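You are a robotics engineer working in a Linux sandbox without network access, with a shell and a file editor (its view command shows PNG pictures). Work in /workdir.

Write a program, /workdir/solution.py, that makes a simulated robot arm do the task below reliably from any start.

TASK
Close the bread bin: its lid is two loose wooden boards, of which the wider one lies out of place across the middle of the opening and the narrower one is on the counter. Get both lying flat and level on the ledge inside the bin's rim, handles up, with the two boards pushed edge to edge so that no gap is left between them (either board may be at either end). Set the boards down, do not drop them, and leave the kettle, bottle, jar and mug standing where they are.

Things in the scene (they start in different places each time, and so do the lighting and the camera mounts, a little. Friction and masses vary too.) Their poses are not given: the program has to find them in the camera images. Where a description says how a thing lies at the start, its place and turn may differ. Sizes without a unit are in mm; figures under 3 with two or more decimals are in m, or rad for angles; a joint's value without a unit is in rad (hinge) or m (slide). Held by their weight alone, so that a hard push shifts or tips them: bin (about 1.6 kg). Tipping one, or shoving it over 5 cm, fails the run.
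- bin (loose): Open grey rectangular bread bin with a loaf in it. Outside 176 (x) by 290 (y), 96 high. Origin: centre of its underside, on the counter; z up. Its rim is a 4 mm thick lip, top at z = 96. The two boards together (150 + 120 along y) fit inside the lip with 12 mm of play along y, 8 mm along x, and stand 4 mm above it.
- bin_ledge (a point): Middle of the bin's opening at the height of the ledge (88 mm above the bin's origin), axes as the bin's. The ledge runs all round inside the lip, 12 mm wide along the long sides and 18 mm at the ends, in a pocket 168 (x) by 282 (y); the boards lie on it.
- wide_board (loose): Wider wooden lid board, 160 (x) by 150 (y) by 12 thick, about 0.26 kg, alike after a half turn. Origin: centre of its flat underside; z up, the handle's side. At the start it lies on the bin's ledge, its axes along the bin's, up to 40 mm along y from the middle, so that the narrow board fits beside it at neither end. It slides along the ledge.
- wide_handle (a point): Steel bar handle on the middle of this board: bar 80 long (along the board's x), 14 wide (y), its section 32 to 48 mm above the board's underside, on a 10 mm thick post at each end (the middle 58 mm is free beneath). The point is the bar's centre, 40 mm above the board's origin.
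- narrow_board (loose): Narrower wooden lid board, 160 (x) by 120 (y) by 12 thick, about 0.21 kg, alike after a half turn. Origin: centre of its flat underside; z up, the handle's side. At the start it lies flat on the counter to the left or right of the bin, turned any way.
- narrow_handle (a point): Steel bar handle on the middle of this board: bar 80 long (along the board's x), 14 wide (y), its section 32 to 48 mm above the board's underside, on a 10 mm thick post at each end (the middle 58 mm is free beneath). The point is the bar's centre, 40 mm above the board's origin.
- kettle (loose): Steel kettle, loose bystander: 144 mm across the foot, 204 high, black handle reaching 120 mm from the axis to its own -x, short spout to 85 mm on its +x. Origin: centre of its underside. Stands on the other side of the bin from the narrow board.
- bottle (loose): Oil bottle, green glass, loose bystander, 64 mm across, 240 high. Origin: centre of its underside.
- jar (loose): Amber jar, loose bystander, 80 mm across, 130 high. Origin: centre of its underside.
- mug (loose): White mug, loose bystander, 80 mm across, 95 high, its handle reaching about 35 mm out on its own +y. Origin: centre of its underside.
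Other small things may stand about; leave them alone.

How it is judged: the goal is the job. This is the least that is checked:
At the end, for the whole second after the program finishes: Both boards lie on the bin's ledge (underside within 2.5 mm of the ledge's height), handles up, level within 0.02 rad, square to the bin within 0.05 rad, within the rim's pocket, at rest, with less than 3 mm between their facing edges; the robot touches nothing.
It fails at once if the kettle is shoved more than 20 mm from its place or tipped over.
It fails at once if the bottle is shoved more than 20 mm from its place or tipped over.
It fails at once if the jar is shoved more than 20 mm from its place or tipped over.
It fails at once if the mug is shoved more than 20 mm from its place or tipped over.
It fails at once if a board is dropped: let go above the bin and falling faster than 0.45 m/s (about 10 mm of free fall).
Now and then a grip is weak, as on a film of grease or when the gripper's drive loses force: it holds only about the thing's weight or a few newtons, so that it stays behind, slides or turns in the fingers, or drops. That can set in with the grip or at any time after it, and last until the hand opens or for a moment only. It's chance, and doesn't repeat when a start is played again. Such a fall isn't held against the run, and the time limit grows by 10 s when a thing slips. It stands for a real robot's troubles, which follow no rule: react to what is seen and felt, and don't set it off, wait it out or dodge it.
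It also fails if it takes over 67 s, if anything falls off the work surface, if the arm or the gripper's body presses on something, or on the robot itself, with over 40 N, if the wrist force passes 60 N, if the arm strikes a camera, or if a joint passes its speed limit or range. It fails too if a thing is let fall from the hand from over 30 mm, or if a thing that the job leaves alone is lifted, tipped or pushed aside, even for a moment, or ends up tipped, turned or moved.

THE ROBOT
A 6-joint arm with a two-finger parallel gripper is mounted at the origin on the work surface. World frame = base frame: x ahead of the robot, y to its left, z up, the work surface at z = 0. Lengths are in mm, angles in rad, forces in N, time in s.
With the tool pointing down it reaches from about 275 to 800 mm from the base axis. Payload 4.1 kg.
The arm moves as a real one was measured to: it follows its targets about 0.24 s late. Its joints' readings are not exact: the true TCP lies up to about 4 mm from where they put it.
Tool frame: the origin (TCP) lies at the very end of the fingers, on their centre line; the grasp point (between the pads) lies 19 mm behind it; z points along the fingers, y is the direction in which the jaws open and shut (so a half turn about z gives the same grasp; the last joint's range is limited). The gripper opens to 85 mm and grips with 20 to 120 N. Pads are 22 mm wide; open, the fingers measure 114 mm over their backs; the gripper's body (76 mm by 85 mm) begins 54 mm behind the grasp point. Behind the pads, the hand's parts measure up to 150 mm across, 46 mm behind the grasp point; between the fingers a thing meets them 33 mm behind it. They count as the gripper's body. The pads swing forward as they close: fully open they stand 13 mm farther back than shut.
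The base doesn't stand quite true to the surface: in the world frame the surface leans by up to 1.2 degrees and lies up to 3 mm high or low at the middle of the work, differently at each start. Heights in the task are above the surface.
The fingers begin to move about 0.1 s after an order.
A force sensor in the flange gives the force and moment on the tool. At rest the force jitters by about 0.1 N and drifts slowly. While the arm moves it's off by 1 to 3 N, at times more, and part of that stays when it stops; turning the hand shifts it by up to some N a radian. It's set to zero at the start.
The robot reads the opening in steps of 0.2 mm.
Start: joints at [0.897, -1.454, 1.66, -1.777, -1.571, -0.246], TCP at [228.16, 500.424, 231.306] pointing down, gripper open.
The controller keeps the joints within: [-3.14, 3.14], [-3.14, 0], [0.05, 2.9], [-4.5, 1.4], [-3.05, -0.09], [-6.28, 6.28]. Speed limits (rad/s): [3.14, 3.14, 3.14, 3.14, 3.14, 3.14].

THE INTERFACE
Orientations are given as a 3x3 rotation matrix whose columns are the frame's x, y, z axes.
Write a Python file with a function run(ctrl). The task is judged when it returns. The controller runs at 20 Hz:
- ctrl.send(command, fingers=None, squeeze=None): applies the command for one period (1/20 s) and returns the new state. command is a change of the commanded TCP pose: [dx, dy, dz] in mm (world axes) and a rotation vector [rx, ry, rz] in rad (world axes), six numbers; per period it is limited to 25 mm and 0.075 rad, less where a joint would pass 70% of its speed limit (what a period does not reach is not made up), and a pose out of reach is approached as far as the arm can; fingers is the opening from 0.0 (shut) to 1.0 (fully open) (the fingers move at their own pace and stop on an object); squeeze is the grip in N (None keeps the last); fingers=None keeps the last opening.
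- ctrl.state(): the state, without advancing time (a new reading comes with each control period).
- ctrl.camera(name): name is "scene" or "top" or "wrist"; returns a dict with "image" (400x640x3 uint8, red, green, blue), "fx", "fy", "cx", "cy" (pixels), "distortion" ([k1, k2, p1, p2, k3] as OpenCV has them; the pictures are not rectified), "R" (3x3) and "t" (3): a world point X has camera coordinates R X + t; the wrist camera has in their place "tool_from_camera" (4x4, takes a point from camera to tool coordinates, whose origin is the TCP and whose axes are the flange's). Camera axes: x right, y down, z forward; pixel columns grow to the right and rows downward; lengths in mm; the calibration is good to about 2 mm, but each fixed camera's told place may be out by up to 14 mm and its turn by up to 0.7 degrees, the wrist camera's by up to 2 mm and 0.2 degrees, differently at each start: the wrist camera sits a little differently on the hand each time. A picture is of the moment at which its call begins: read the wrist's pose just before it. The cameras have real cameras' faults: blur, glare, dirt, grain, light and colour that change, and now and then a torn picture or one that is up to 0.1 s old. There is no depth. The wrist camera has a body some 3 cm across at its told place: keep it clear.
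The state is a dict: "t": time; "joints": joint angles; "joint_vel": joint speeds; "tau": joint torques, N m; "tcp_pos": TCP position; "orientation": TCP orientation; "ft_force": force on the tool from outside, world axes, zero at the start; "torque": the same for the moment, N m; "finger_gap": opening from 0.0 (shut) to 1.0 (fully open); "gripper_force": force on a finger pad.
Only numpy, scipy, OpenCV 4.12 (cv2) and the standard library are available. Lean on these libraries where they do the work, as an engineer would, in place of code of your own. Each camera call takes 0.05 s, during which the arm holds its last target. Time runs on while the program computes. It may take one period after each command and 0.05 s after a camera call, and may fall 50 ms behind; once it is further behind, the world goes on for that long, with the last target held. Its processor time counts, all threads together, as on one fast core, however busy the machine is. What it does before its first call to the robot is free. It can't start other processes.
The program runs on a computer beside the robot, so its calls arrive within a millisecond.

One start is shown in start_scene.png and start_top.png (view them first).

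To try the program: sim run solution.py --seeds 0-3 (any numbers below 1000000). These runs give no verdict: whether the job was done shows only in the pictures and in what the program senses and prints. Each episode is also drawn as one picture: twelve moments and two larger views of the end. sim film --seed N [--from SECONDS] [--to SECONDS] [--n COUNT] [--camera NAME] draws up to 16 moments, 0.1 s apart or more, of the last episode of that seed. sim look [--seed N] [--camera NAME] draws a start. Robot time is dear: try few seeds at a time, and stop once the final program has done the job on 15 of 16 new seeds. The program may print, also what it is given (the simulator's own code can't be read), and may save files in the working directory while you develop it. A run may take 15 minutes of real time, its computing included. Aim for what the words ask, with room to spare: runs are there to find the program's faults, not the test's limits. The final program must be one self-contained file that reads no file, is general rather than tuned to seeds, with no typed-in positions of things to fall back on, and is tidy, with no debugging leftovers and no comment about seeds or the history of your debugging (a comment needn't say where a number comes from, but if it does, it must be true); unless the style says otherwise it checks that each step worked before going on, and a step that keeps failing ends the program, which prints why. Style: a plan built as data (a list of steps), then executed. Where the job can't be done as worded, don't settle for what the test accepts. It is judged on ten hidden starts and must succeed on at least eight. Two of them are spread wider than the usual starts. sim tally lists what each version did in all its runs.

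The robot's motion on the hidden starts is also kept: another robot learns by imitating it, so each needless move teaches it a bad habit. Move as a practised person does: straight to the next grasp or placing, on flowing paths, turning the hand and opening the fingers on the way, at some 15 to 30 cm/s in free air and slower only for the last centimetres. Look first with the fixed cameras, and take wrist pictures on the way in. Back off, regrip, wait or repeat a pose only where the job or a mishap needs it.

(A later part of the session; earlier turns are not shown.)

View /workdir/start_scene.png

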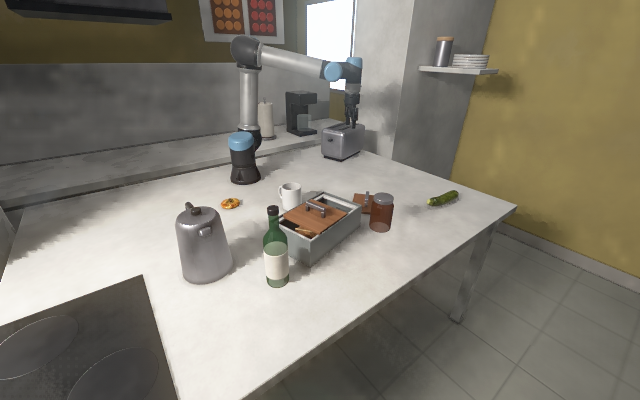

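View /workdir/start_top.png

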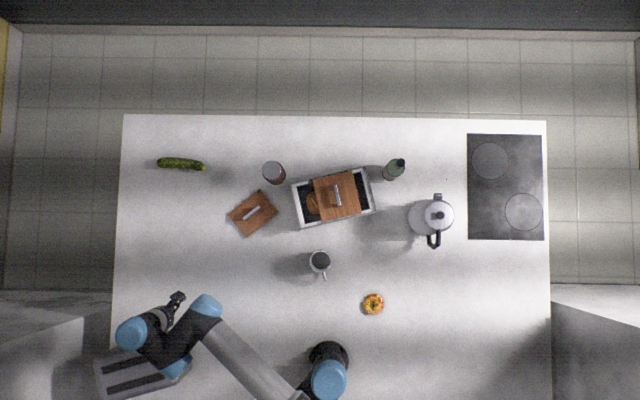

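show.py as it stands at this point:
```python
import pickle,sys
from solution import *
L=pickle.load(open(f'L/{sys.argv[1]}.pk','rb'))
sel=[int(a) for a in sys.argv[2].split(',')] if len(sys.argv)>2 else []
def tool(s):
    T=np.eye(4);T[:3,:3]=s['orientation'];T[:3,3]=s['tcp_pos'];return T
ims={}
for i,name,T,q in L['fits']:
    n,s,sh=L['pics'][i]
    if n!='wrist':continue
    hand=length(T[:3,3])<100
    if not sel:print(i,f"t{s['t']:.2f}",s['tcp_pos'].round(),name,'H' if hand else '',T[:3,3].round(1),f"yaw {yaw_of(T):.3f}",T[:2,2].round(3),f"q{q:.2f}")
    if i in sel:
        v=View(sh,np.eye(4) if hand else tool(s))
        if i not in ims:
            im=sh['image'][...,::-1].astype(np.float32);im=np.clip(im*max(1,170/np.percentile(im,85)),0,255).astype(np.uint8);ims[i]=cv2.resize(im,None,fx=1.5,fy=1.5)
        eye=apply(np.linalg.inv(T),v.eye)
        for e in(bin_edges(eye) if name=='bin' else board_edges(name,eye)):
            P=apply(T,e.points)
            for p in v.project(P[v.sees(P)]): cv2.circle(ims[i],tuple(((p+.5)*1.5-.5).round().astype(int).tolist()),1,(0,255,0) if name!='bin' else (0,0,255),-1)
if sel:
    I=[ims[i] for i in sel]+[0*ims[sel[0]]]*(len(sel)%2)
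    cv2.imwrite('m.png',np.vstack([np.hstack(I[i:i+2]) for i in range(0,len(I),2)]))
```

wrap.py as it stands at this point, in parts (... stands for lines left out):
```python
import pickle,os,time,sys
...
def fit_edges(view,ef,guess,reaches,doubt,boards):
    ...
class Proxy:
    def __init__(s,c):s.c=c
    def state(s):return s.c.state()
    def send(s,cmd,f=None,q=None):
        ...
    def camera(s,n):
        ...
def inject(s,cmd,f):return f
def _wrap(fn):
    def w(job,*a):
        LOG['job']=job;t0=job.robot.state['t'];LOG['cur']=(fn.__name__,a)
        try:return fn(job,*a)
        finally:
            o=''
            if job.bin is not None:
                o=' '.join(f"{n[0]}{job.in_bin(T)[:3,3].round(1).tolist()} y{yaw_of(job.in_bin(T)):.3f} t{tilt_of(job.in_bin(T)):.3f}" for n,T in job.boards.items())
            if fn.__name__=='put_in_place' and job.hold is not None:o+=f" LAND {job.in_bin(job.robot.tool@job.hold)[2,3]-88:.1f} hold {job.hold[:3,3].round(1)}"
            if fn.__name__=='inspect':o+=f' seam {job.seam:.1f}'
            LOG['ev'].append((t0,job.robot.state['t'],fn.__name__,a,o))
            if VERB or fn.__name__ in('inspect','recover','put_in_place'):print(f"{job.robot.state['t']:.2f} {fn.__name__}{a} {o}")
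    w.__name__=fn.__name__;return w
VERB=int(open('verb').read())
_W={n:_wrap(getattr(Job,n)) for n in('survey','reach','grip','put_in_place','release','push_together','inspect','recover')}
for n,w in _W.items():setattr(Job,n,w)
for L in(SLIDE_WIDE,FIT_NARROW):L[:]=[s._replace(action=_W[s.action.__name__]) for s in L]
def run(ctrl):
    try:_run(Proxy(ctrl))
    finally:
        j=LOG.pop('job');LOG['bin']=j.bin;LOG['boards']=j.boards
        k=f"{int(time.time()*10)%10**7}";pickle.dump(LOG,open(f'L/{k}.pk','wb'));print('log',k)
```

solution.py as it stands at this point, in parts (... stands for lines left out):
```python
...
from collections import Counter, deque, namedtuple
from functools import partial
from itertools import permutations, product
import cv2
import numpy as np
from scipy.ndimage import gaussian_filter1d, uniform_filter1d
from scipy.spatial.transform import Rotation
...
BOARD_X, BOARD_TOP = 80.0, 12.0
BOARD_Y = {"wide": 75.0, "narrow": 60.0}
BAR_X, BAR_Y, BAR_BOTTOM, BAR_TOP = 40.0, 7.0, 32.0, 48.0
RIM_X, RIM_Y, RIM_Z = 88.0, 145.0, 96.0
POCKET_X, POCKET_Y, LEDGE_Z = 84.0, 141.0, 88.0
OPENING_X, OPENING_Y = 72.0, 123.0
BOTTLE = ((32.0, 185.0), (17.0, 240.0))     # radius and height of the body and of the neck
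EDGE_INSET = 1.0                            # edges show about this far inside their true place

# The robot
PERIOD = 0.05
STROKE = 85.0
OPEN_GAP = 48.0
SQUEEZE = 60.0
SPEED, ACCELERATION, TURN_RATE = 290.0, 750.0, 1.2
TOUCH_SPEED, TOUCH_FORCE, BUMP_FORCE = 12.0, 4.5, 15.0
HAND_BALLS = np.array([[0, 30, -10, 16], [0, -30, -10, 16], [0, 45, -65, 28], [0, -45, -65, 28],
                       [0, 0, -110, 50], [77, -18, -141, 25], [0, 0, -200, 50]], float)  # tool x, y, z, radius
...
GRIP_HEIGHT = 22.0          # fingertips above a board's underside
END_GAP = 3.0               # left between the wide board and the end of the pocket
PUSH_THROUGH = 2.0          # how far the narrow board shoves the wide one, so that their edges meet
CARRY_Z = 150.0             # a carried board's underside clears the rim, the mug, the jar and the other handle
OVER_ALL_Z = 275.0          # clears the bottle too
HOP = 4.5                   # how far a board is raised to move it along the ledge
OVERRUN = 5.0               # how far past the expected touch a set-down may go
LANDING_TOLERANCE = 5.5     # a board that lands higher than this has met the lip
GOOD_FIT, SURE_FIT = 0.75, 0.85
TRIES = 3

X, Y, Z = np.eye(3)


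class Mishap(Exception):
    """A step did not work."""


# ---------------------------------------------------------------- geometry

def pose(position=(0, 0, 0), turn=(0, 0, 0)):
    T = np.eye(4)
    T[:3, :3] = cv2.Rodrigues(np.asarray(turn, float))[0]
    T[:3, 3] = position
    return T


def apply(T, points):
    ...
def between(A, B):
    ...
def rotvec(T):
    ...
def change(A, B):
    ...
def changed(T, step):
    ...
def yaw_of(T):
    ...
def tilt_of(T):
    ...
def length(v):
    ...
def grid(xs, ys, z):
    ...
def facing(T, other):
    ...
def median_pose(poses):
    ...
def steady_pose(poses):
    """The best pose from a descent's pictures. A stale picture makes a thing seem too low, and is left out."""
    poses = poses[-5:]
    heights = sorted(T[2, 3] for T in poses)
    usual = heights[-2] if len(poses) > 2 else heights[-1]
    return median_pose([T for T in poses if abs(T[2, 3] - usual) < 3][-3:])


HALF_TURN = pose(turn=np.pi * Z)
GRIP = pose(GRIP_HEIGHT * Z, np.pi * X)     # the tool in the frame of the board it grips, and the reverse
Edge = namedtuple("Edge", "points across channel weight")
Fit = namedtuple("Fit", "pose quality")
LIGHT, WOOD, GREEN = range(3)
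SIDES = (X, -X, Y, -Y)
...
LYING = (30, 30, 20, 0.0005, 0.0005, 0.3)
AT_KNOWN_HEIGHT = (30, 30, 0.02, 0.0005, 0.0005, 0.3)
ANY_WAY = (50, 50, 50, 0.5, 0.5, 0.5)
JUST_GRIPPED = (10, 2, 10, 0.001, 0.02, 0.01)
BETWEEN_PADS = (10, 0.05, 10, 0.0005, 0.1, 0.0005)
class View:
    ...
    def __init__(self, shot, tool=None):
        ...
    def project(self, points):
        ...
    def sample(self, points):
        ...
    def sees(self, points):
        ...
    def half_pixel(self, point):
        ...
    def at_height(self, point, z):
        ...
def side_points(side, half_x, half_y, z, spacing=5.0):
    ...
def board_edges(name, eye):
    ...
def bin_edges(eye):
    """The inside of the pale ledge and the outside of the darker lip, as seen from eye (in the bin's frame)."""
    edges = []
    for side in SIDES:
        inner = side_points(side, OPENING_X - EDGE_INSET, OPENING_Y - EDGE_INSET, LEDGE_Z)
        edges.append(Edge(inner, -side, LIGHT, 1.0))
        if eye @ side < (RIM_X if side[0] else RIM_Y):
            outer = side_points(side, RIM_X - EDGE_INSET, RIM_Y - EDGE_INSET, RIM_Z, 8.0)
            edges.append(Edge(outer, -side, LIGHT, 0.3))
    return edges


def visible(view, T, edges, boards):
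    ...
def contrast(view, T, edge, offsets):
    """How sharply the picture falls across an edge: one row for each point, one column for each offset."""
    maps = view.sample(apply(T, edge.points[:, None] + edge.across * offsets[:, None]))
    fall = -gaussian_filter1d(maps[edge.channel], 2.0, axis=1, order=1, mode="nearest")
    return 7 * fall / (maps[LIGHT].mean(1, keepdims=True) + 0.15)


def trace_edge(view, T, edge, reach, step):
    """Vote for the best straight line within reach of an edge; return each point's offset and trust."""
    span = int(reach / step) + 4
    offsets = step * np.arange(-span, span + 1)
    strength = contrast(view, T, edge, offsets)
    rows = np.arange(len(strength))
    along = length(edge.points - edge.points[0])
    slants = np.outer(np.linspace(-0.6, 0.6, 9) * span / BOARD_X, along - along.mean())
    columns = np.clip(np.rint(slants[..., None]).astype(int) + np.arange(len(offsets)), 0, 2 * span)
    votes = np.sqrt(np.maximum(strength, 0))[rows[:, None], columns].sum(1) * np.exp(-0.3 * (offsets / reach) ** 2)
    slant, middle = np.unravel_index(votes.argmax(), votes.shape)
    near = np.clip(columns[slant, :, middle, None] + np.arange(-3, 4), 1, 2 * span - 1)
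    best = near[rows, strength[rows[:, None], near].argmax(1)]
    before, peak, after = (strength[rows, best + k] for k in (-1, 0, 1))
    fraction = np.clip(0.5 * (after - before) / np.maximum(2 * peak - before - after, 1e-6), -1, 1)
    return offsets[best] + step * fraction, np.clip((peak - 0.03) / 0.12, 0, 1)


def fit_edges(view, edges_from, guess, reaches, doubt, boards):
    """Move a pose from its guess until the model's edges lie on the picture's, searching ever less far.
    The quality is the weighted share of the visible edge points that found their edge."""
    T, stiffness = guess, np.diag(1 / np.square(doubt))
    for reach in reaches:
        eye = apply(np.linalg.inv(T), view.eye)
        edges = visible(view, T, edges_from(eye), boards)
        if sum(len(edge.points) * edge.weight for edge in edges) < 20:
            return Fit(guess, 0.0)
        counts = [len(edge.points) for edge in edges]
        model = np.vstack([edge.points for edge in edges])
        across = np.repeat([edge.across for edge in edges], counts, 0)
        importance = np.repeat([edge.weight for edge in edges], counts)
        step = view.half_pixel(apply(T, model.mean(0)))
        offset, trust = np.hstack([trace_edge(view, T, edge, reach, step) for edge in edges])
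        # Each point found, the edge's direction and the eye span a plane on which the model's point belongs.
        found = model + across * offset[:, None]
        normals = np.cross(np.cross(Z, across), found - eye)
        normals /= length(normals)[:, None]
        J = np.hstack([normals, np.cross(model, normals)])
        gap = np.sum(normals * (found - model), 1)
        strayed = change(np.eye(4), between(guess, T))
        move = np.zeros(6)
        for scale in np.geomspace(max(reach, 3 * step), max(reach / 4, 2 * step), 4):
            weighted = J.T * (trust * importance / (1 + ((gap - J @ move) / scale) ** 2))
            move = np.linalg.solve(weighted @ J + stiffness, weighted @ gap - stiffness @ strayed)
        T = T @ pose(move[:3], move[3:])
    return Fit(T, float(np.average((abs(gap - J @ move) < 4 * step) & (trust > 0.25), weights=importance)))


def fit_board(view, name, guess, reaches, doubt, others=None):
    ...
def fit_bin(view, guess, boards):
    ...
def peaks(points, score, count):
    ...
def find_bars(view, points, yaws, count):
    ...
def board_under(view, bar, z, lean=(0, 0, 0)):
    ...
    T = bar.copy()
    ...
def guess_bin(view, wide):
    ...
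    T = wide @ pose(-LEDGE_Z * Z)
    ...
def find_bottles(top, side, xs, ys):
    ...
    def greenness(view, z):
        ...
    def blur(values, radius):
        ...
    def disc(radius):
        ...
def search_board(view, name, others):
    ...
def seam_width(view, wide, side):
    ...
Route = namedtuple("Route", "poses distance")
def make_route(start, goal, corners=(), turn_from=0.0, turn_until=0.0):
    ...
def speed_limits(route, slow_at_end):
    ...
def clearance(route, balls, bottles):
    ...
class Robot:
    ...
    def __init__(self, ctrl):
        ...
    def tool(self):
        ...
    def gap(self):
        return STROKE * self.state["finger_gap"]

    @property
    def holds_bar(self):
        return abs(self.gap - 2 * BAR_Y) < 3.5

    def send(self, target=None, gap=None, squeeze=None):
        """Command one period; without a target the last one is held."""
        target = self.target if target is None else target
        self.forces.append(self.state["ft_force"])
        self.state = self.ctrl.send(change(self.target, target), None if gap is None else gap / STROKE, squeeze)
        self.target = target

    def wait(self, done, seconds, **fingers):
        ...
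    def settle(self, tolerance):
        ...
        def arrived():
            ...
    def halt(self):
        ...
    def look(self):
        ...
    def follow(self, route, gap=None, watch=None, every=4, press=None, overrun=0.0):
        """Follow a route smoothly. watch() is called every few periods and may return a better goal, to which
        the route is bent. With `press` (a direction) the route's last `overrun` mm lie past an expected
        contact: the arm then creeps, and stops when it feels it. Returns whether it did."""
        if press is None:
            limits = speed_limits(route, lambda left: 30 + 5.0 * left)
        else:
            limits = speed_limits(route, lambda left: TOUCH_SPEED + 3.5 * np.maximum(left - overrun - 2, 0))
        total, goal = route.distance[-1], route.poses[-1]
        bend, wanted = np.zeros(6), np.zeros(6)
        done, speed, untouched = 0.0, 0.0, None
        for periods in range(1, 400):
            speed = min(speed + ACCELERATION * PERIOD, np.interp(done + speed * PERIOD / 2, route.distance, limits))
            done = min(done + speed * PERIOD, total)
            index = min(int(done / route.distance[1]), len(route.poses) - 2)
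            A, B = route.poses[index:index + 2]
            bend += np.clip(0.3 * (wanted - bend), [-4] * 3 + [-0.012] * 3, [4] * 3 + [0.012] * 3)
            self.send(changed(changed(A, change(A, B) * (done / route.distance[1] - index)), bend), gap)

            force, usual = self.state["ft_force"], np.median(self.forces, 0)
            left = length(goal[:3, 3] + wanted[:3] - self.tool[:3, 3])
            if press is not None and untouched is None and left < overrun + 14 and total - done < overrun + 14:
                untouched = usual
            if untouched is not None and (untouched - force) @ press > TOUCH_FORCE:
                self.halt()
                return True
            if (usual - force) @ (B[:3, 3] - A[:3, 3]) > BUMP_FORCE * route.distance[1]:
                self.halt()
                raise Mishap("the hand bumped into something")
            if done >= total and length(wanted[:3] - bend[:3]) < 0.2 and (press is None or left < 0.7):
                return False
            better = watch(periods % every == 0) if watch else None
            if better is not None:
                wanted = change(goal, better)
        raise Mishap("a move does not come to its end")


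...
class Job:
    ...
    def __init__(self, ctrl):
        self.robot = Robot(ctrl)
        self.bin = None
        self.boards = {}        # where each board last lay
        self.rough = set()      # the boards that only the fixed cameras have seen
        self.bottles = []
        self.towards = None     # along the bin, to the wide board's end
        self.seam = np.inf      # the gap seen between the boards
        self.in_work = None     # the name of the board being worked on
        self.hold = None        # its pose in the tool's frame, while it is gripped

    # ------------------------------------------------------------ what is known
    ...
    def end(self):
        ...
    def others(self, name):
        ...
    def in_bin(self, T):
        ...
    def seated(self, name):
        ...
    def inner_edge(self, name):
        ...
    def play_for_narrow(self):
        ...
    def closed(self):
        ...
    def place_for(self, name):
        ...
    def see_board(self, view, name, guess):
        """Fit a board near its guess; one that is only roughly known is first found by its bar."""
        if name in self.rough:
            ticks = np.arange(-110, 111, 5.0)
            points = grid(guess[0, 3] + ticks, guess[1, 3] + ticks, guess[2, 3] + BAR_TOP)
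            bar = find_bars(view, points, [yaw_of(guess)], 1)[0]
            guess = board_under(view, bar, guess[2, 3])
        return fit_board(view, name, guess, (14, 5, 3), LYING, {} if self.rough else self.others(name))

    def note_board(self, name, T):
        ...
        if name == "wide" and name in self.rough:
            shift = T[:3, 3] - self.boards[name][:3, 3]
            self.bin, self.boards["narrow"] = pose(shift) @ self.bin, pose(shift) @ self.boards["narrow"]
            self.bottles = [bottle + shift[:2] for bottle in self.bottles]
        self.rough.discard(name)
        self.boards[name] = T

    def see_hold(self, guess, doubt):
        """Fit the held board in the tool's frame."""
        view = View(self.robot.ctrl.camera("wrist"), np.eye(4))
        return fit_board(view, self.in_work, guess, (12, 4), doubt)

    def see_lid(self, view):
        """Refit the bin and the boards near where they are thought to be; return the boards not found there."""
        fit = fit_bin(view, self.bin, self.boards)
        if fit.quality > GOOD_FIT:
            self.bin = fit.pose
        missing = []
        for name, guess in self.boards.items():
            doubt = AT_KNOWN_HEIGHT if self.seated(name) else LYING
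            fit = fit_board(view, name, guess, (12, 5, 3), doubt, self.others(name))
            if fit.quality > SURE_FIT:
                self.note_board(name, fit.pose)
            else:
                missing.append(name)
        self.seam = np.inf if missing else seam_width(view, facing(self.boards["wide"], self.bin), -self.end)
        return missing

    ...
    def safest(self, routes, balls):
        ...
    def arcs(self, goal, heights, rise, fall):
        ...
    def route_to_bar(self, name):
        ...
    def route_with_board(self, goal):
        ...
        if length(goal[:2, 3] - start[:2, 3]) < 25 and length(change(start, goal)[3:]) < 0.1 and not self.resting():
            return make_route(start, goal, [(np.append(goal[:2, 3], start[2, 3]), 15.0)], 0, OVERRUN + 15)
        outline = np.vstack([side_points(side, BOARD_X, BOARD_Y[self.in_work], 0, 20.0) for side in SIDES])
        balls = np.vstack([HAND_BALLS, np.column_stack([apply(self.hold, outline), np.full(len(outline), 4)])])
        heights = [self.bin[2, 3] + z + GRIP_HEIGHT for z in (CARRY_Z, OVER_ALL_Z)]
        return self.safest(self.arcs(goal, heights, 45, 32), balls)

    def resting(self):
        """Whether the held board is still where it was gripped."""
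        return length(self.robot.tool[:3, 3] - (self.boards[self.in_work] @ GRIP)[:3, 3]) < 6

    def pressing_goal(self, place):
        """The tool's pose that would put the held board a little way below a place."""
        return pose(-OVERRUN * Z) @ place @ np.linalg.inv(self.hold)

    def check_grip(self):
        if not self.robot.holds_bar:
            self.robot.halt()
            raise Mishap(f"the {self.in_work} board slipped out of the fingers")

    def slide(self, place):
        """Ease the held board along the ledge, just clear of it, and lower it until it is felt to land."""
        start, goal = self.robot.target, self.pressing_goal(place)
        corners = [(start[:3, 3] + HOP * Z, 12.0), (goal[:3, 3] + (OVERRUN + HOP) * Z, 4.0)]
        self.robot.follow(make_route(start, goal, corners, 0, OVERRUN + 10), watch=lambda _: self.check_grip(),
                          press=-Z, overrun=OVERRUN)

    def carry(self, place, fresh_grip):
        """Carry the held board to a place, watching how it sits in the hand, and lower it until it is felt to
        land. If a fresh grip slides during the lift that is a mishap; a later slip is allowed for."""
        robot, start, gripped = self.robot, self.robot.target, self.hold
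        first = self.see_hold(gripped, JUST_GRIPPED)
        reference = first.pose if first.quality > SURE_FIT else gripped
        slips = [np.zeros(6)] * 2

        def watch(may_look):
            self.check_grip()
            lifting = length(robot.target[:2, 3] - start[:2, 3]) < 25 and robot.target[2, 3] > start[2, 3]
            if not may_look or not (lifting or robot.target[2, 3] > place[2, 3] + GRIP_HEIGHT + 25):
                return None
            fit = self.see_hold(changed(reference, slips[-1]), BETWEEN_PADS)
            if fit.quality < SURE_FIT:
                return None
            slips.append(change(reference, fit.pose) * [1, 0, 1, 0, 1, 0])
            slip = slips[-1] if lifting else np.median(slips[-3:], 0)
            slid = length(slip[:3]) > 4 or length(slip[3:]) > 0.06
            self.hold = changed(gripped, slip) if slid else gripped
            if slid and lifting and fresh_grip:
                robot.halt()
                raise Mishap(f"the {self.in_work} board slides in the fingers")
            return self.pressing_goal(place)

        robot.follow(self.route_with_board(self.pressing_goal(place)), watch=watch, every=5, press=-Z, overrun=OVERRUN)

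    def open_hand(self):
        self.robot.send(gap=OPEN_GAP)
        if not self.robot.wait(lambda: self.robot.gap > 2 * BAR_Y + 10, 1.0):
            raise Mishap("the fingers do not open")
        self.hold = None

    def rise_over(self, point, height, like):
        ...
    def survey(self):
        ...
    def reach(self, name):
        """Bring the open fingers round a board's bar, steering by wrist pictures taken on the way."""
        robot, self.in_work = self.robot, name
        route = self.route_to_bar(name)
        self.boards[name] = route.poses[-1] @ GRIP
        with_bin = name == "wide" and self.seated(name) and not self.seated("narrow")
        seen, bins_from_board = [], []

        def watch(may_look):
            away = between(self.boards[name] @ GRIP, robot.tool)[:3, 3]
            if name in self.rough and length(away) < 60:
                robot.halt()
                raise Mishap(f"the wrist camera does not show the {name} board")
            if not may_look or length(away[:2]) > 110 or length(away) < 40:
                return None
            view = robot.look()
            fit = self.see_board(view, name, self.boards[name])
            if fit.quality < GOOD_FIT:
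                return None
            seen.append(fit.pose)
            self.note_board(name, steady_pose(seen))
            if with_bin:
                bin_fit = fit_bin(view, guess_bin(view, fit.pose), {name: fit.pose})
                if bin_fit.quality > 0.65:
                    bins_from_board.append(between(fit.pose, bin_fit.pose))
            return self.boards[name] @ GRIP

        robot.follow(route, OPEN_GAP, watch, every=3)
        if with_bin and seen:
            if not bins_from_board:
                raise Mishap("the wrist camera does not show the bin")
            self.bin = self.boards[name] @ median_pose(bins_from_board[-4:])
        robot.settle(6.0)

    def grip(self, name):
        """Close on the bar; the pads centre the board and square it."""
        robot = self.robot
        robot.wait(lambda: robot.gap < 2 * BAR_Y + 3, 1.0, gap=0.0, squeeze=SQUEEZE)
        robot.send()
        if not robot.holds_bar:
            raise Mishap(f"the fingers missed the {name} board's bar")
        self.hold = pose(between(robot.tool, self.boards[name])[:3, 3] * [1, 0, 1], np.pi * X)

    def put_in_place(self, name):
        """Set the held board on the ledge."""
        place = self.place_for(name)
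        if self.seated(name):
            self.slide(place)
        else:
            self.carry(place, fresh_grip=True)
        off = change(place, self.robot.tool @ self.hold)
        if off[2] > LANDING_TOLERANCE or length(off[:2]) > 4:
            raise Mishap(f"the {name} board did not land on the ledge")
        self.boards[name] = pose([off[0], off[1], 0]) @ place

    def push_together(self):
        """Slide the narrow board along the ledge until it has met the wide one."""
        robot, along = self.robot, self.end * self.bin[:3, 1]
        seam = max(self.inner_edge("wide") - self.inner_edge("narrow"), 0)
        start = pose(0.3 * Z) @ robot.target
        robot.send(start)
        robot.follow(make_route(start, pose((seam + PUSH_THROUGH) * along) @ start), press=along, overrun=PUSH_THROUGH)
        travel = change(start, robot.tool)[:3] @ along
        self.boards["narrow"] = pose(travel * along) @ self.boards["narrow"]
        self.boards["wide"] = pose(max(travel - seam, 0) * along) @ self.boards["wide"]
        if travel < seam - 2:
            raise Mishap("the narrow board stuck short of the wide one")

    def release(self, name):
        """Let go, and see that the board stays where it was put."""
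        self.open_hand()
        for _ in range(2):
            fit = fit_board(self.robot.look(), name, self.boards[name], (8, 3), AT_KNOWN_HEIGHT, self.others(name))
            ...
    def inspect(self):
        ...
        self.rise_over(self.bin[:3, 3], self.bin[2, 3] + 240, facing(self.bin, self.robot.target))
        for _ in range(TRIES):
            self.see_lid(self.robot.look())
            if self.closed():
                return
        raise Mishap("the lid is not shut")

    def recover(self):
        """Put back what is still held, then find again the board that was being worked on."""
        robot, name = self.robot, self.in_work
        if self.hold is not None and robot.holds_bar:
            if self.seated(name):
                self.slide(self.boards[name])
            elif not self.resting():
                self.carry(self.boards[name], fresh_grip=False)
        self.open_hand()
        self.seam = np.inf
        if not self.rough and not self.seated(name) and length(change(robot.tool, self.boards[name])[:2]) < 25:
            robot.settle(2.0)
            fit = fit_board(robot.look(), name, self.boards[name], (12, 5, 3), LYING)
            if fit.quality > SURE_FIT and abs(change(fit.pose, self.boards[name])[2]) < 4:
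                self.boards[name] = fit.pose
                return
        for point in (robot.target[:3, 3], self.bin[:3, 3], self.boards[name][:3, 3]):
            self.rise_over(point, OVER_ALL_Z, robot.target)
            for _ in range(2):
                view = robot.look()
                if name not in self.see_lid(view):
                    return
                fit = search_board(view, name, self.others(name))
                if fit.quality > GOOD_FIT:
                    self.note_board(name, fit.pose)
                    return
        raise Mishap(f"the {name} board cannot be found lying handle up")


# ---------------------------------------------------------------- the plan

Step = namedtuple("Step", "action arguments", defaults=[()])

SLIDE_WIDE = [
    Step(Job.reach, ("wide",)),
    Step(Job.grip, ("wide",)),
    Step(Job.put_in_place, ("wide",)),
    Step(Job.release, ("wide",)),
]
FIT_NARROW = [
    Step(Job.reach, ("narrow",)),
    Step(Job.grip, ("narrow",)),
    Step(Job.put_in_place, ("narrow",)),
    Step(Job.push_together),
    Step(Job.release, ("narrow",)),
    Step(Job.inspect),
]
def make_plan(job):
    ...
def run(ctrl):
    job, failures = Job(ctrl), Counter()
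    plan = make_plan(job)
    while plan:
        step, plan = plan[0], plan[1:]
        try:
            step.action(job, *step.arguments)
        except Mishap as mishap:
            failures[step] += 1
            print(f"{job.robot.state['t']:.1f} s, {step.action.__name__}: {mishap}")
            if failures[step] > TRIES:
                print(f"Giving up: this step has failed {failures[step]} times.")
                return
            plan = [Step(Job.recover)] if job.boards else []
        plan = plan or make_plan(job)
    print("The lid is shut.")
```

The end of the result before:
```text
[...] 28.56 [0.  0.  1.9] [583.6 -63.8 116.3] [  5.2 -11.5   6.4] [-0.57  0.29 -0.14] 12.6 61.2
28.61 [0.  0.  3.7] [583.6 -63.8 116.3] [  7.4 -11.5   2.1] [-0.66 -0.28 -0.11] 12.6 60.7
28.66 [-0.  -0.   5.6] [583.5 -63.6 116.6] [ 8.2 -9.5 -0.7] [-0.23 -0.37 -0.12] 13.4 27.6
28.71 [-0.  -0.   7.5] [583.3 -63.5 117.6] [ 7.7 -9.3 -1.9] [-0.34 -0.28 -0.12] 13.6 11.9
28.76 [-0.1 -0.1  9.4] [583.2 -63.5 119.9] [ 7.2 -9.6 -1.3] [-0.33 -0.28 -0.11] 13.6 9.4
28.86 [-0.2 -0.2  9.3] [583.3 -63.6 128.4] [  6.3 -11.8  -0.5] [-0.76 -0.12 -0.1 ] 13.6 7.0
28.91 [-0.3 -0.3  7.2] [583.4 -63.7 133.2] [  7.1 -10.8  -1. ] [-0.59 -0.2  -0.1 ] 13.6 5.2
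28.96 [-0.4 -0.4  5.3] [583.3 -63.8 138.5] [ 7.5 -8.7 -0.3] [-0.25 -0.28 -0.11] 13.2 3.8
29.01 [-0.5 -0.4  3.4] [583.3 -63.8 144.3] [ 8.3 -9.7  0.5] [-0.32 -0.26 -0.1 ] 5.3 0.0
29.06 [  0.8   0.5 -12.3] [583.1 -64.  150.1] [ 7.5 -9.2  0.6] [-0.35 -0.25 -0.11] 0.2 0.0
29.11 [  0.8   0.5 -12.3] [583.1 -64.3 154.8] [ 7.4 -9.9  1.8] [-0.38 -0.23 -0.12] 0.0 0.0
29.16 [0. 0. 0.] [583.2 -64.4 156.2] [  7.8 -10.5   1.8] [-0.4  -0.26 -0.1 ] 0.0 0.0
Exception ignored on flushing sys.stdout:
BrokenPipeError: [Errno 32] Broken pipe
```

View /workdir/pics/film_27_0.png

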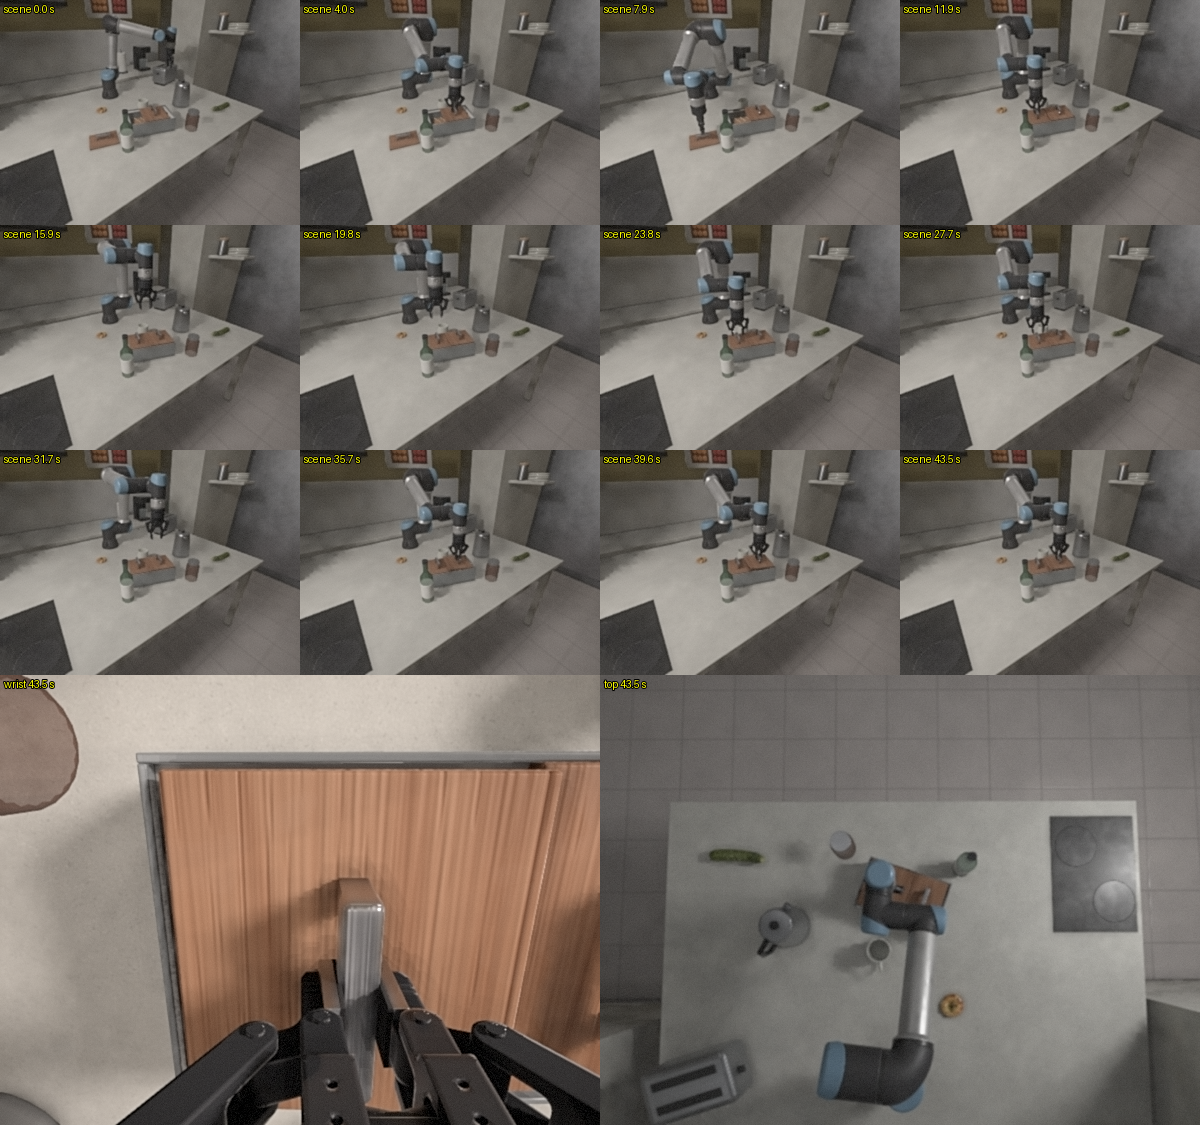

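```bash
cd /workdir; python show.py 2161132 4,5,21,23,41,24
```

View /workdir/m.png

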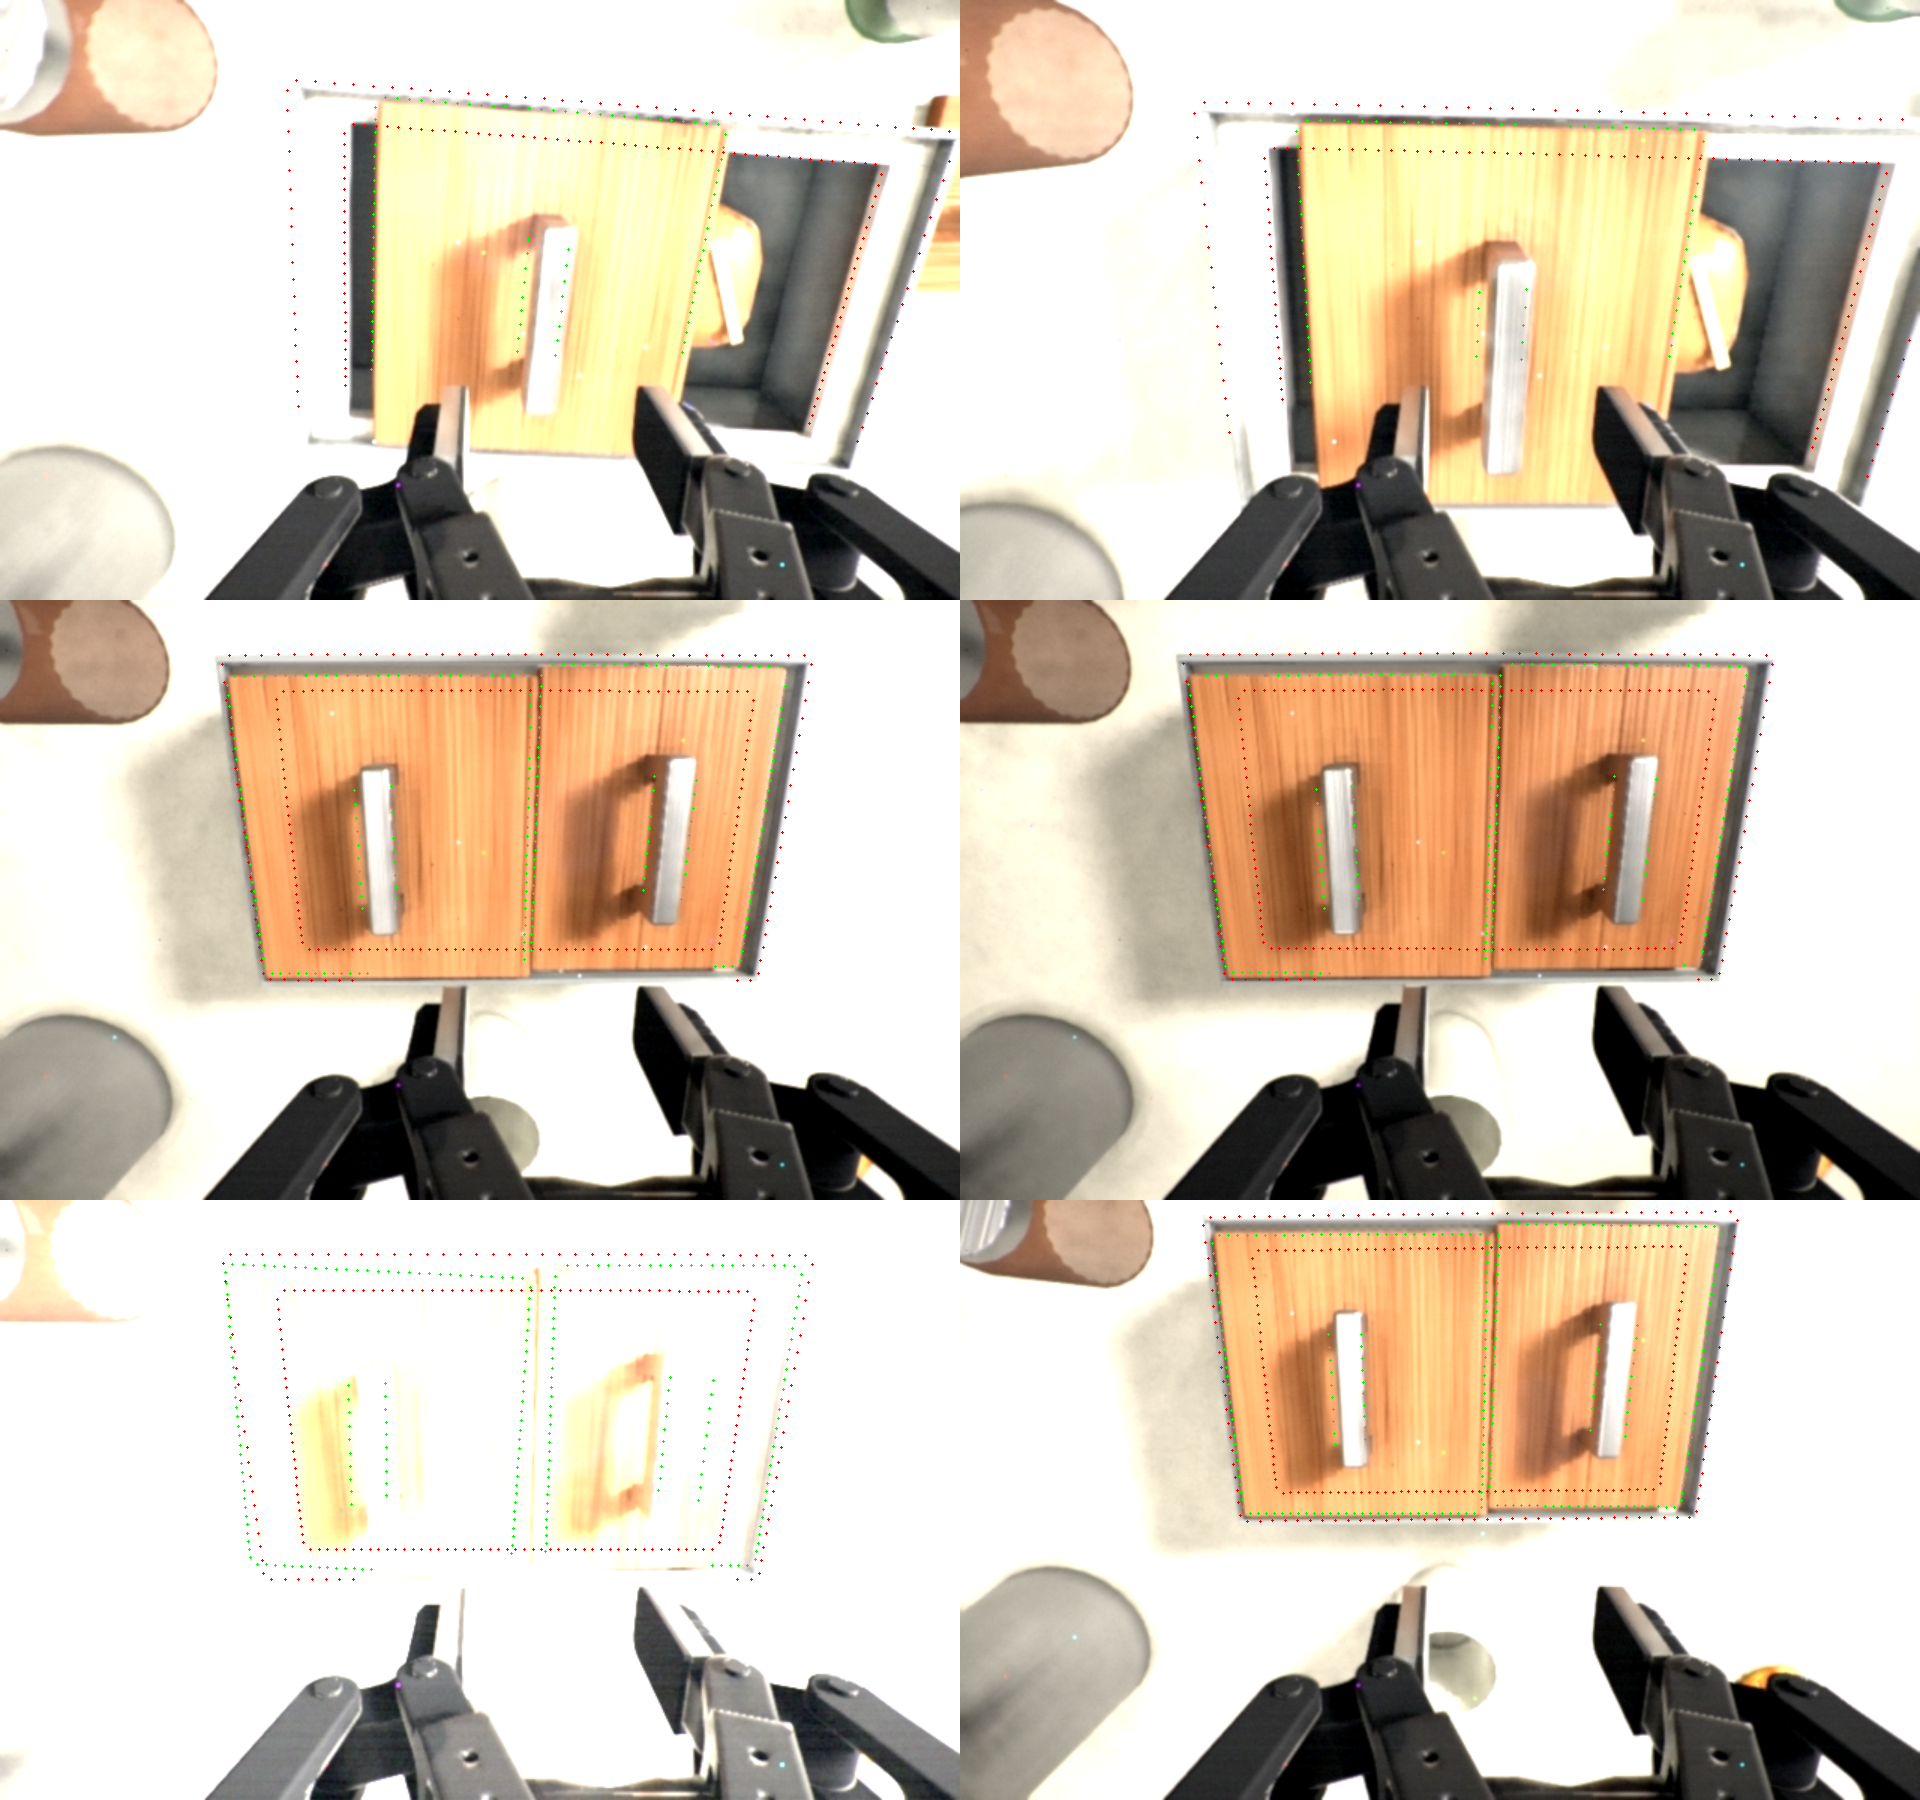

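```bash
cd /workdir; python - <<'E'
s=open('solution.py').read()
def rep(a,b):
    global s
    assert s.count(a)==1,(s.count(a),a)
    s=s.replace(a,b)
def cut(a,b,new):
    global s
    i=s.index(a);j=s.index(b,i);s=s[:i]+new+s[j:]
rep('''    """A step did not work."""
''','''    """A step did not work."""


class Slip(Mishap):
    """The grip did not hold."""
''')
cut('    poses = poses[-5:]','\n\nHALF_TURN','''    highest = max(T[2, 3] for T in poses[-3:])
    return median_pose([T for T in poses[-3:] if T[2, 3] > highest - 4.5])
''')
cut('    maps = view.sample(apply(T, edge.points[:, None]','\n\ndef trace_edge','''    light, wood, _ = view.sample(apply(T, edge.points[:, None] + edge.across * offsets[:, None]))
    if edge.channel == WOOD:
        values = wood / (light.mean(1, keepdims=True) + 0.15)
    else:   # the power favours the ledge's bright top over its half-lit flank
        values = (np.maximum(light, 0) / (light.max(1, keepdims=True) + 0.05)) ** 2.5
    return -7 * gaussian_filter1d(values, 2.0, axis=1, order=1, mode="nearest")
''')
rep('max(reach / 4, 2 * step), 4)','max(reach / 4, 2 * step, 1.0), 4)')
rep('''    return Fit(T, float(np.average((abs(gap - J @ move) < 4 * step) & (trust > 0.25), weights=importance)))''','''    matched = (abs(gap - J @ move) < max(4 * step, 2.2)) & (trust > 0.25)
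    return Fit(T, float(np.average(matched, weights=importance)))''')
rep('''        inner = side_points(side, OPENING_X - EDGE_INSET, OPENING_Y - EDGE_INSET, LEDGE_Z)
        edges.append(Edge(inner, -side, LIGHT, 1.0))
''','''        edges.append(Edge(side_points(side, OPENING_X, OPENING_Y, LEDGE_Z), -side, LIGHT, 1.0))
''')
rep('''            outer = side_points(side, RIM_X - EDGE_INSET, RIM_Y - EDGE_INSET, RIM_Z, 8.0)
            edges.append(Edge(outer, -side, LIGHT, 0.3))
''','''            edges.append(Edge(side_points(side, RIM_X, RIM_Y, RIM_Z, 8.0), -side, LIGHT, 0.3))
''')
rep("# edges show about this far inside their true place","# a board's bevelled edges show about this far inside its outline")
rep('''    def send(self, target=None''','''    @property
    def grips_firmly(self):
        return self.state["gripper_force"] > SQUEEZE / 3

    def send(self, target=None''')
rep('''            if press is not None and untouched is None and left < overrun + 14 and total - done < overrun + 14:
                untouched = usual
''','''            heading = (B[:3, 3] - A[:3, 3]) / route.distance[1]
            if press is not None and untouched is None and left < overrun + 14 and heading @ press > 0.3:
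                untouched = usual
''')
rep("if (usual - force) @ (B[:3, 3] - A[:3, 3]) > BUMP_FORCE * route.distance[1]:","if (usual - force) @ heading > BUMP_FORCE:")
rep('''        self.hold = None        # its pose in the tool's frame, while it is gripped
''','''        self.hold = None        # its pose in the tool's frame, while it is gripped
        self.at_grip = None     # that pose, and the same as the wrist camera saw it, when the fingers had closed
''')
rep("# the gap seen between the boards","# the gap between the boards, if both were seen since the last move on them")
rep('''        return fit_board(view, name, guess, (14, 5, 3), LYING, {} if self.rough else self.others(name))
''','''        if self.rough:
            return fit_board(view, name, guess, (14, 5, 3), LYING)
        return fit_board(view, name, guess, (14, 5, 3), self.doubt_for(name), self.others(name))

    def doubt_for(self, name):
        return AT_KNOWN_HEIGHT if self.seated(name) and name not in self.rough else LYING
''')
cut('    def see_hold(','    def see_lid','''    def see_slip(self):
        """How far the board has slid and turned between the pads since it was gripped; None if not seen."""
        gripped, seen = self.at_grip
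        view = View(self.robot.ctrl.camera("wrist"), np.eye(4))
        fit = fit_board(view, self.in_work, changed(seen, change(gripped, self.hold)), (12, 4), BETWEEN_PADS)
        return change(seen, fit.pose) * FREE_BETWEEN_PADS if fit.quality > SURE_FIT else None

    def note_slip(self, slip):
        """Allow for a slip if it is more than the pictures' scatter, and say whether it is."""
        slid = slip is not None and (length(slip[:3]) > 4 or length(slip[3:]) > 0.06)
        if slid:
            self.hold = changed(self.at_grip[0], slip)
        return slid

''')
rep('''            doubt = AT_KNOWN_HEIGHT if self.seated(name) else LYING
            fit = fit_board(view, name, guess, (12, 5, 3), doubt, self.others(name))
            if fit.quality > SURE_FIT:''','''            fit = fit_board(view, name, guess, (12, 5, 3), self.doubt_for(name), self.others(name))
            if fit.quality > GOOD_FIT:''')
rep('''X, Y, Z = np.eye(3)
''','''X, Y, Z = np.eye(3)
FREE_BETWEEN_PADS = np.array([1, 0, 1, 0, 1, 0])    # the shifts and turns, in tool axes, that the pads leave free
''')
cut('    def resting(self)','    def pressing_goal','''    def resting(self):
        """Whether the held board still lies where it was gripped."""
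        return length(change(self.robot.tool @ self.hold, self.boards[self.in_work])[:3]) < 4

''')
rep('raise Mishap(f"the {self.in_work} board slipped out','raise Slip(f"the {self.in_work} board slipped out')
cut('    def carry(self','    def open_hand','''    def lower(self):
        """Lower the held board straight down to the ledge."""
        start = self.robot.target
        drop = max(self.in_bin(start @ self.hold)[2, 3] - LEDGE_Z, 0) + OVERRUN
        self.robot.follow(make_route(start, pose(-drop * Z) @ start), press=-Z, overrun=OVERRUN)

    def carry(self, place, fresh_grip):
        """Carry the held board to a place, watching how it sits in the hand, and lower it until it is felt to
        land. A fresh grip that gives during the lift is a mishap; a later slip is allowed for."""
        robot, start = self.robot, self.robot.target
        slips = [change(self.at_grip[0], self.hold)] * 2

        def watch(may_look):
            self.check_grip()
            lifting = fresh_grip and length(change(start, robot.target)[:2]) < 25 and robot.target[2, 3] > start[2, 3]
            high = robot.target[2, 3] > place[2, 3] + GRIP_HEIGHT + 25
            slip = self.see_slip() if may_look and (lifting or high) else None
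            if lifting and (self.note_slip(slip) or not robot.grips_firmly):
                robot.halt()
                raise Slip(f"the grip on the {self.in_work} board gives way")
            if slip is None:
                return None
            slips.append(slip)
            self.note_slip(np.median(slips[-3:], 0))
            return self.pressing_goal(place)

        robot.follow(self.route_with_board(self.pressing_goal(place)), watch=watch, every=5, press=-Z, overrun=OVERRUN)

''')
rep('''        robot, self.in_work = self.robot, name
''','''        robot, self.in_work, self.seam = self.robot, name, np.inf
''')
rep("or length(away) < 40:","or length(away) < 30:")
cut('    def grip(self, name)','    def push_together','''    def grip(self, name):
        """Close on the bar, which centres and squares the board, and see how it then sits in the hand."""
        robot = self.robot
        robot.wait(lambda: robot.gap < 2 * BAR_Y + 3, 1.0, gap=0.0, squeeze=SQUEEZE)
        robot.wait(lambda: robot.grips_firmly, 0.2)
        if not robot.holds_bar:
            raise Mishap(f"the fingers missed the {name} board's bar")
        view, seated = robot.look(), self.seated(name)
        expected = pose(between(view.tool, self.boards[name])[:3, 3] * FREE_BETWEEN_PADS[:3], np.pi * X)
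        fit = fit_board(view, name, view.tool @ expected, (8, 3), AT_KNOWN_HEIGHT if seated else JUST_GRIPPED,
                        self.others(name))
        seen = between(view.tool, fit.pose) if fit.quality > GOOD_FIT else expected
        error = change(expected, seen) * FREE_BETWEEN_PADS
        if abs(error[4]) < 0.04:
            error[4] = 0
        self.hold = changed(expected, error)
        self.at_grip = self.hold, seen
        self.boards[name] = view.tool @ self.hold
        if name == "wide" and seated:
            self.see_bin_side(view, error[0] * view.tool[:3, 0])

    def put_in_place(self, name):
        """Set the held board on the ledge."""
        place, sliding = self.place_for(name), self.seated(name)
        if sliding:
            self.slide(place)
        else:
            self.carry(place, fresh_grip=True)
        off = change(place, self.robot.tool @ self.hold)
        if length(off[:2]) > 4 or (off[2] > LANDING_TOLERANCE and not sliding):
            raise Mishap(f"the {name} board did not land on the ledge")
        self.boards[name] = pose([off[0], off[1], 0]) @ place

''')
rep('''    def see_lid(self''','''    def see_bin_side(self, view, shift):
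        """Correct the bin's place across its width from a close picture, starting with a likely shift."""
        self.bin = pose(shift) @ self.bin
        fit = fit_bin(view, self.bin, self.boards)
        if fit.quality > GOOD_FIT:
            self.bin = self.bin @ pose(between(self.bin, fit.pose)[0, 3] * X)

    def see_lid(self''')
cut('    def recover(self)','# ---------------------------------------------------------------- the plan','''    def put_down(self):
        """Free the hand after a mishap: a board still held goes down to the ledge or back to where it lay."""
        if self.hold is not None and self.robot.holds_bar:
            if self.seated(self.in_work):
                self.lower()
                off = change(self.boards[self.in_work], self.robot.tool @ self.hold)
                self.boards[self.in_work] = pose([off[0], off[1], 0]) @ self.boards[self.in_work]
            else:
                self.note_slip(self.see_slip())
                if not self.resting():
                    self.carry(self.boards[self.in_work], fresh_grip=False)
        self.open_hand()

    def look_again(self, slipped):
        """Find the board that was being worked on: after a slip from right here if it lies below the hand,
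        else from high above the hand, the bin or the board's old place."""
        robot, name = self.robot, self.in_work
        if np.isfinite(self.seam):
            return
        if slipped and length(change(robot.tool, self.boards[name])[:2]) < 25:
            robot.settle(2.0)
            fit = fit_board(robot.look(), name, self.boards[name], (12, 5, 3), self.doubt_for(name), self.others(name))
            if fit.quality > SURE_FIT and abs(change(fit.pose, self.boards[name])[2]) < 4:
                self.boards[name] = fit.pose
                return
        places = [robot.target[:3, 3], self.bin[:3, 3], self.boards[name][:3, 3]]
        for point in places if slipped else places[1:]:
            self.rise_over(point, OVER_ALL_Z, robot.target)
            for _ in range(2):
                view = robot.look()
                if name not in self.see_lid(view):
                    return
                fit = search_board(view, name, self.others(name))
                if fit.quality > GOOD_FIT:
                    self.note_board(name, fit.pose)
                    self.see_lid(view)
                    return
        raise Mishap(f"the {name} board cannot be found lying handle up")


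''')
cut('FIT_NARROW = [','def run','''FETCH_NARROW = [
    Step(Job.reach, ("narrow",)),
    Step(Job.grip, ("narrow",)),
]
LAY_NARROW = [
    Step(Job.put_in_place, ("narrow",)),
]
SHUT = [
    Step(Job.push_together),
    Step(Job.release, ("narrow",)),
    Step(Job.inspect),
]


def make_plan(job):
    """The steps that are still needed, going by what is known of the scene."""
    if not job.boards:
        return [Step(Job.survey)]
    if job.closed():
        return []
    narrow_in = job.seated("narrow")
    wide_ready = job.seated("wide") and (narrow_in or job.play_for_narrow() > 6)
    return ([] if wide_ready else SLIDE_WIDE) + FETCH_NARROW + ([] if narrow_in else LAY_NARROW) + SHUT


def make_recovery(job, mishap):
    """The steps that follow a mishap, before the job is planned anew."""
    if job.in_work is None:
        return []
    return [Step(Job.put_down), Step(Job.look_again, (isinstance(mishap, Slip),))]


''')
rep("plan = [Step(Job.recover)] if job.boards else []","plan = make_recovery(job, mishap)")
open('solution.py','w').write(s)
s=open('wrap.py').read()
s=s.replace("'inspect','recover')}","'inspect','put_down','look_again')}").replace("in('inspect','recover',","in('inspect','look_again',").replace("(SLIDE_WIDE,FIT_NARROW)","(SLIDE_WIDE,FETCH_NARROW,LAY_NARROW,SHUT)")
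open('wrap.py','w').write(s)
E
cat > t5.py <<'E'
import pickle,sys,glob
from solution import *
def tool(s):
    T=np.eye(4);T[:3,:3]=s['orientation'];T[:3,3]=s['tcp_pos'];return T
for fn in sorted(glob.glob('L/*.pk')):
    L=pickle.load(open(fn,'rb'));print(fn)
    for i,name,T,q in L['fits']:
        n,s,sh=L['pics'][i]
        if n!='wrist' or name!='wide' or s['t']>6.4 or length(T[:3,3])<100:continue
        v=View(sh,tool(s));T=pose(T[:3,3],yaw_of(T)*Z);close=s['tcp_pos'][2]<125
        F=fit_board(v,'wide',T,(14,5,3),AT_KNOWN_HEIGHT if close else LYING);G=fit_bin(v,guess_bin(v,F.pose) if not close else G.pose,{'wide':F.pose})
        r=between(G.pose,F.pose);print('  ',i,round(s['tcp_pos'][2]),F.pose[:3,3].round(1),round(F.quality,2),r[:2,3].round(1),round(yaw_of(r),3),round(G.quality,2))
E
python t5.py
```

```text
L/2157890.pk
   2 238 [624.4 -84.4  84.8] 0.99 [ 0.1 -7.4] -0.014 1.0
   3 232 [623.5 -83.5  86.1] 0.99 [ 0.1 -6.3] -0.007 0.99
   4 213 [622.5 -83.3  87.2] 0.97 [-0.1 -6. ] -0.004 0.97
   5 179 [621.8 -83.8  86.1] 0.91 [-0.2 -6.2] -0.002 0.98
   7 110 [ 641.3 -137.6   86.1] 0.84 [  2.7 -63.2] -0.0 0.99
L/2158030.pk
   2 238 [612.1  32.7  87.4] 0.81 [-2.7 33.4] 0.008 0.58
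   3 236 [614.6  34.   95.5] 0.88 [ 1.9 35.6] 0.011 0.41
   4 224 [615.9  33.5  86.3] 0.99 [ 4.  34.3] -0.003 0.82
   5 197 [614.9  34.   86.8] 0.98 [ 3.5 34.5] -0.0 0.84
   6 162 [613.9  34.2  87.1] 0.99 [ 3.3 34.4] -0.0 0.87
   8 112 [622.6  55.8  88.1] 0.56 [ 4.8 57.7] -0.0 0.0
L/2158165.pk
   2 239 [707.4 -12.8  82.7] 0.91 [-1.1 16.5] -0.022 0.89
   3 237 [709.4 -10.9  87.8] 0.99 [ 0.6 18.3] -0.017 0.73
   4 226 [709.3 -11.1  86.3] 0.91 [ 0.9 18.3] -0.014 0.86
   5 201 [708.2 -11.   86.1] 0.94 [ 0.8 19.6] -0.009 0.53
   6 166 [707.4 -10.6  85.8] 1.0 [ 0.7 19.3] -0.01 0.84
   9 102 [717.2  29.   85.3] 0.95 [-0.6 60.1] -0.004 0.0
L/2160340.pk
   2 236 [660.2 -89.8  89.2] 0.96 [-2.1 -4.2] -0.018 0.76
   3 222 [659.8 -90.1  87.3] 1.0 [-1.6 -4.2] -0.013 0.77
   4 192 [659.  -90.4  86.7] 1.0 [-1.5 -3.1] -0.008 0.58
   5 157 [658.4 -90.4  86.8] 0.97 [-1.  -1.8] -0.006 0.56
   6 109 [654.9 -24.5  86.8] 0.95 [ 0.3 64.2] 0.008 0.0
L/2160347.pk
   2 238 [624.3 -84.4  84.3] 0.99 [ 0.1 -7.5] -0.011 0.97
   3 232 [623.4 -83.5  86. ] 0.99 [ 0.2 -6.2] -0.006 0.99
   4 211 [622.4 -83.4  87.2] 0.97 [-0.2 -6. ] -0.004 0.97
   5 176 [621.6 -83.8  86.3] 0.89 [-0.2 -6.2] -0.001 0.98
   6 108 [ 639.8 -137.    86.3] 0.82 [  1.6 -62.3] -0.002 0.97
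L/2160353.pk
   2 238 [709.2 -11.   87.9] 0.9 [ 0.7 17.6] -0.015 0.78
   3 227 [709.2 -11.1  86.4] 0.97 [ 0.9 18.2] -0.013 0.85
   4 202 [708.1 -11.   86. ] 0.9 [ 0.7 18.8] -0.011 0.82
   5 165 [707.4 -10.8  86.1] 0.93 [ 0.8 18.7] -0.009 0.83
   6 109 [718.6  32.1  86.2] 0.98 [ 0.1 63. ] 0.0 0.0
L/2161132.pk
   2 236 [614.4  33.9  94.8] 0.89 [ 0.4 35.6] 0.021 0.42
   3 222 [615.9  33.3  86.1] 0.99 [ 3.4 34.3] 0.0 0.81
   4 196 [615.1  33.9  86.7] 0.98 [ 4.1 34.5] -0.001 0.8
   5 162 [613.7  34.1  86.8] 0.99 [ 3.4 34.3] 0.0 0.88
   6 109 [619.1  63.3  86.7] 1.0 [-0.8 63.7] -0.0 0.0
```

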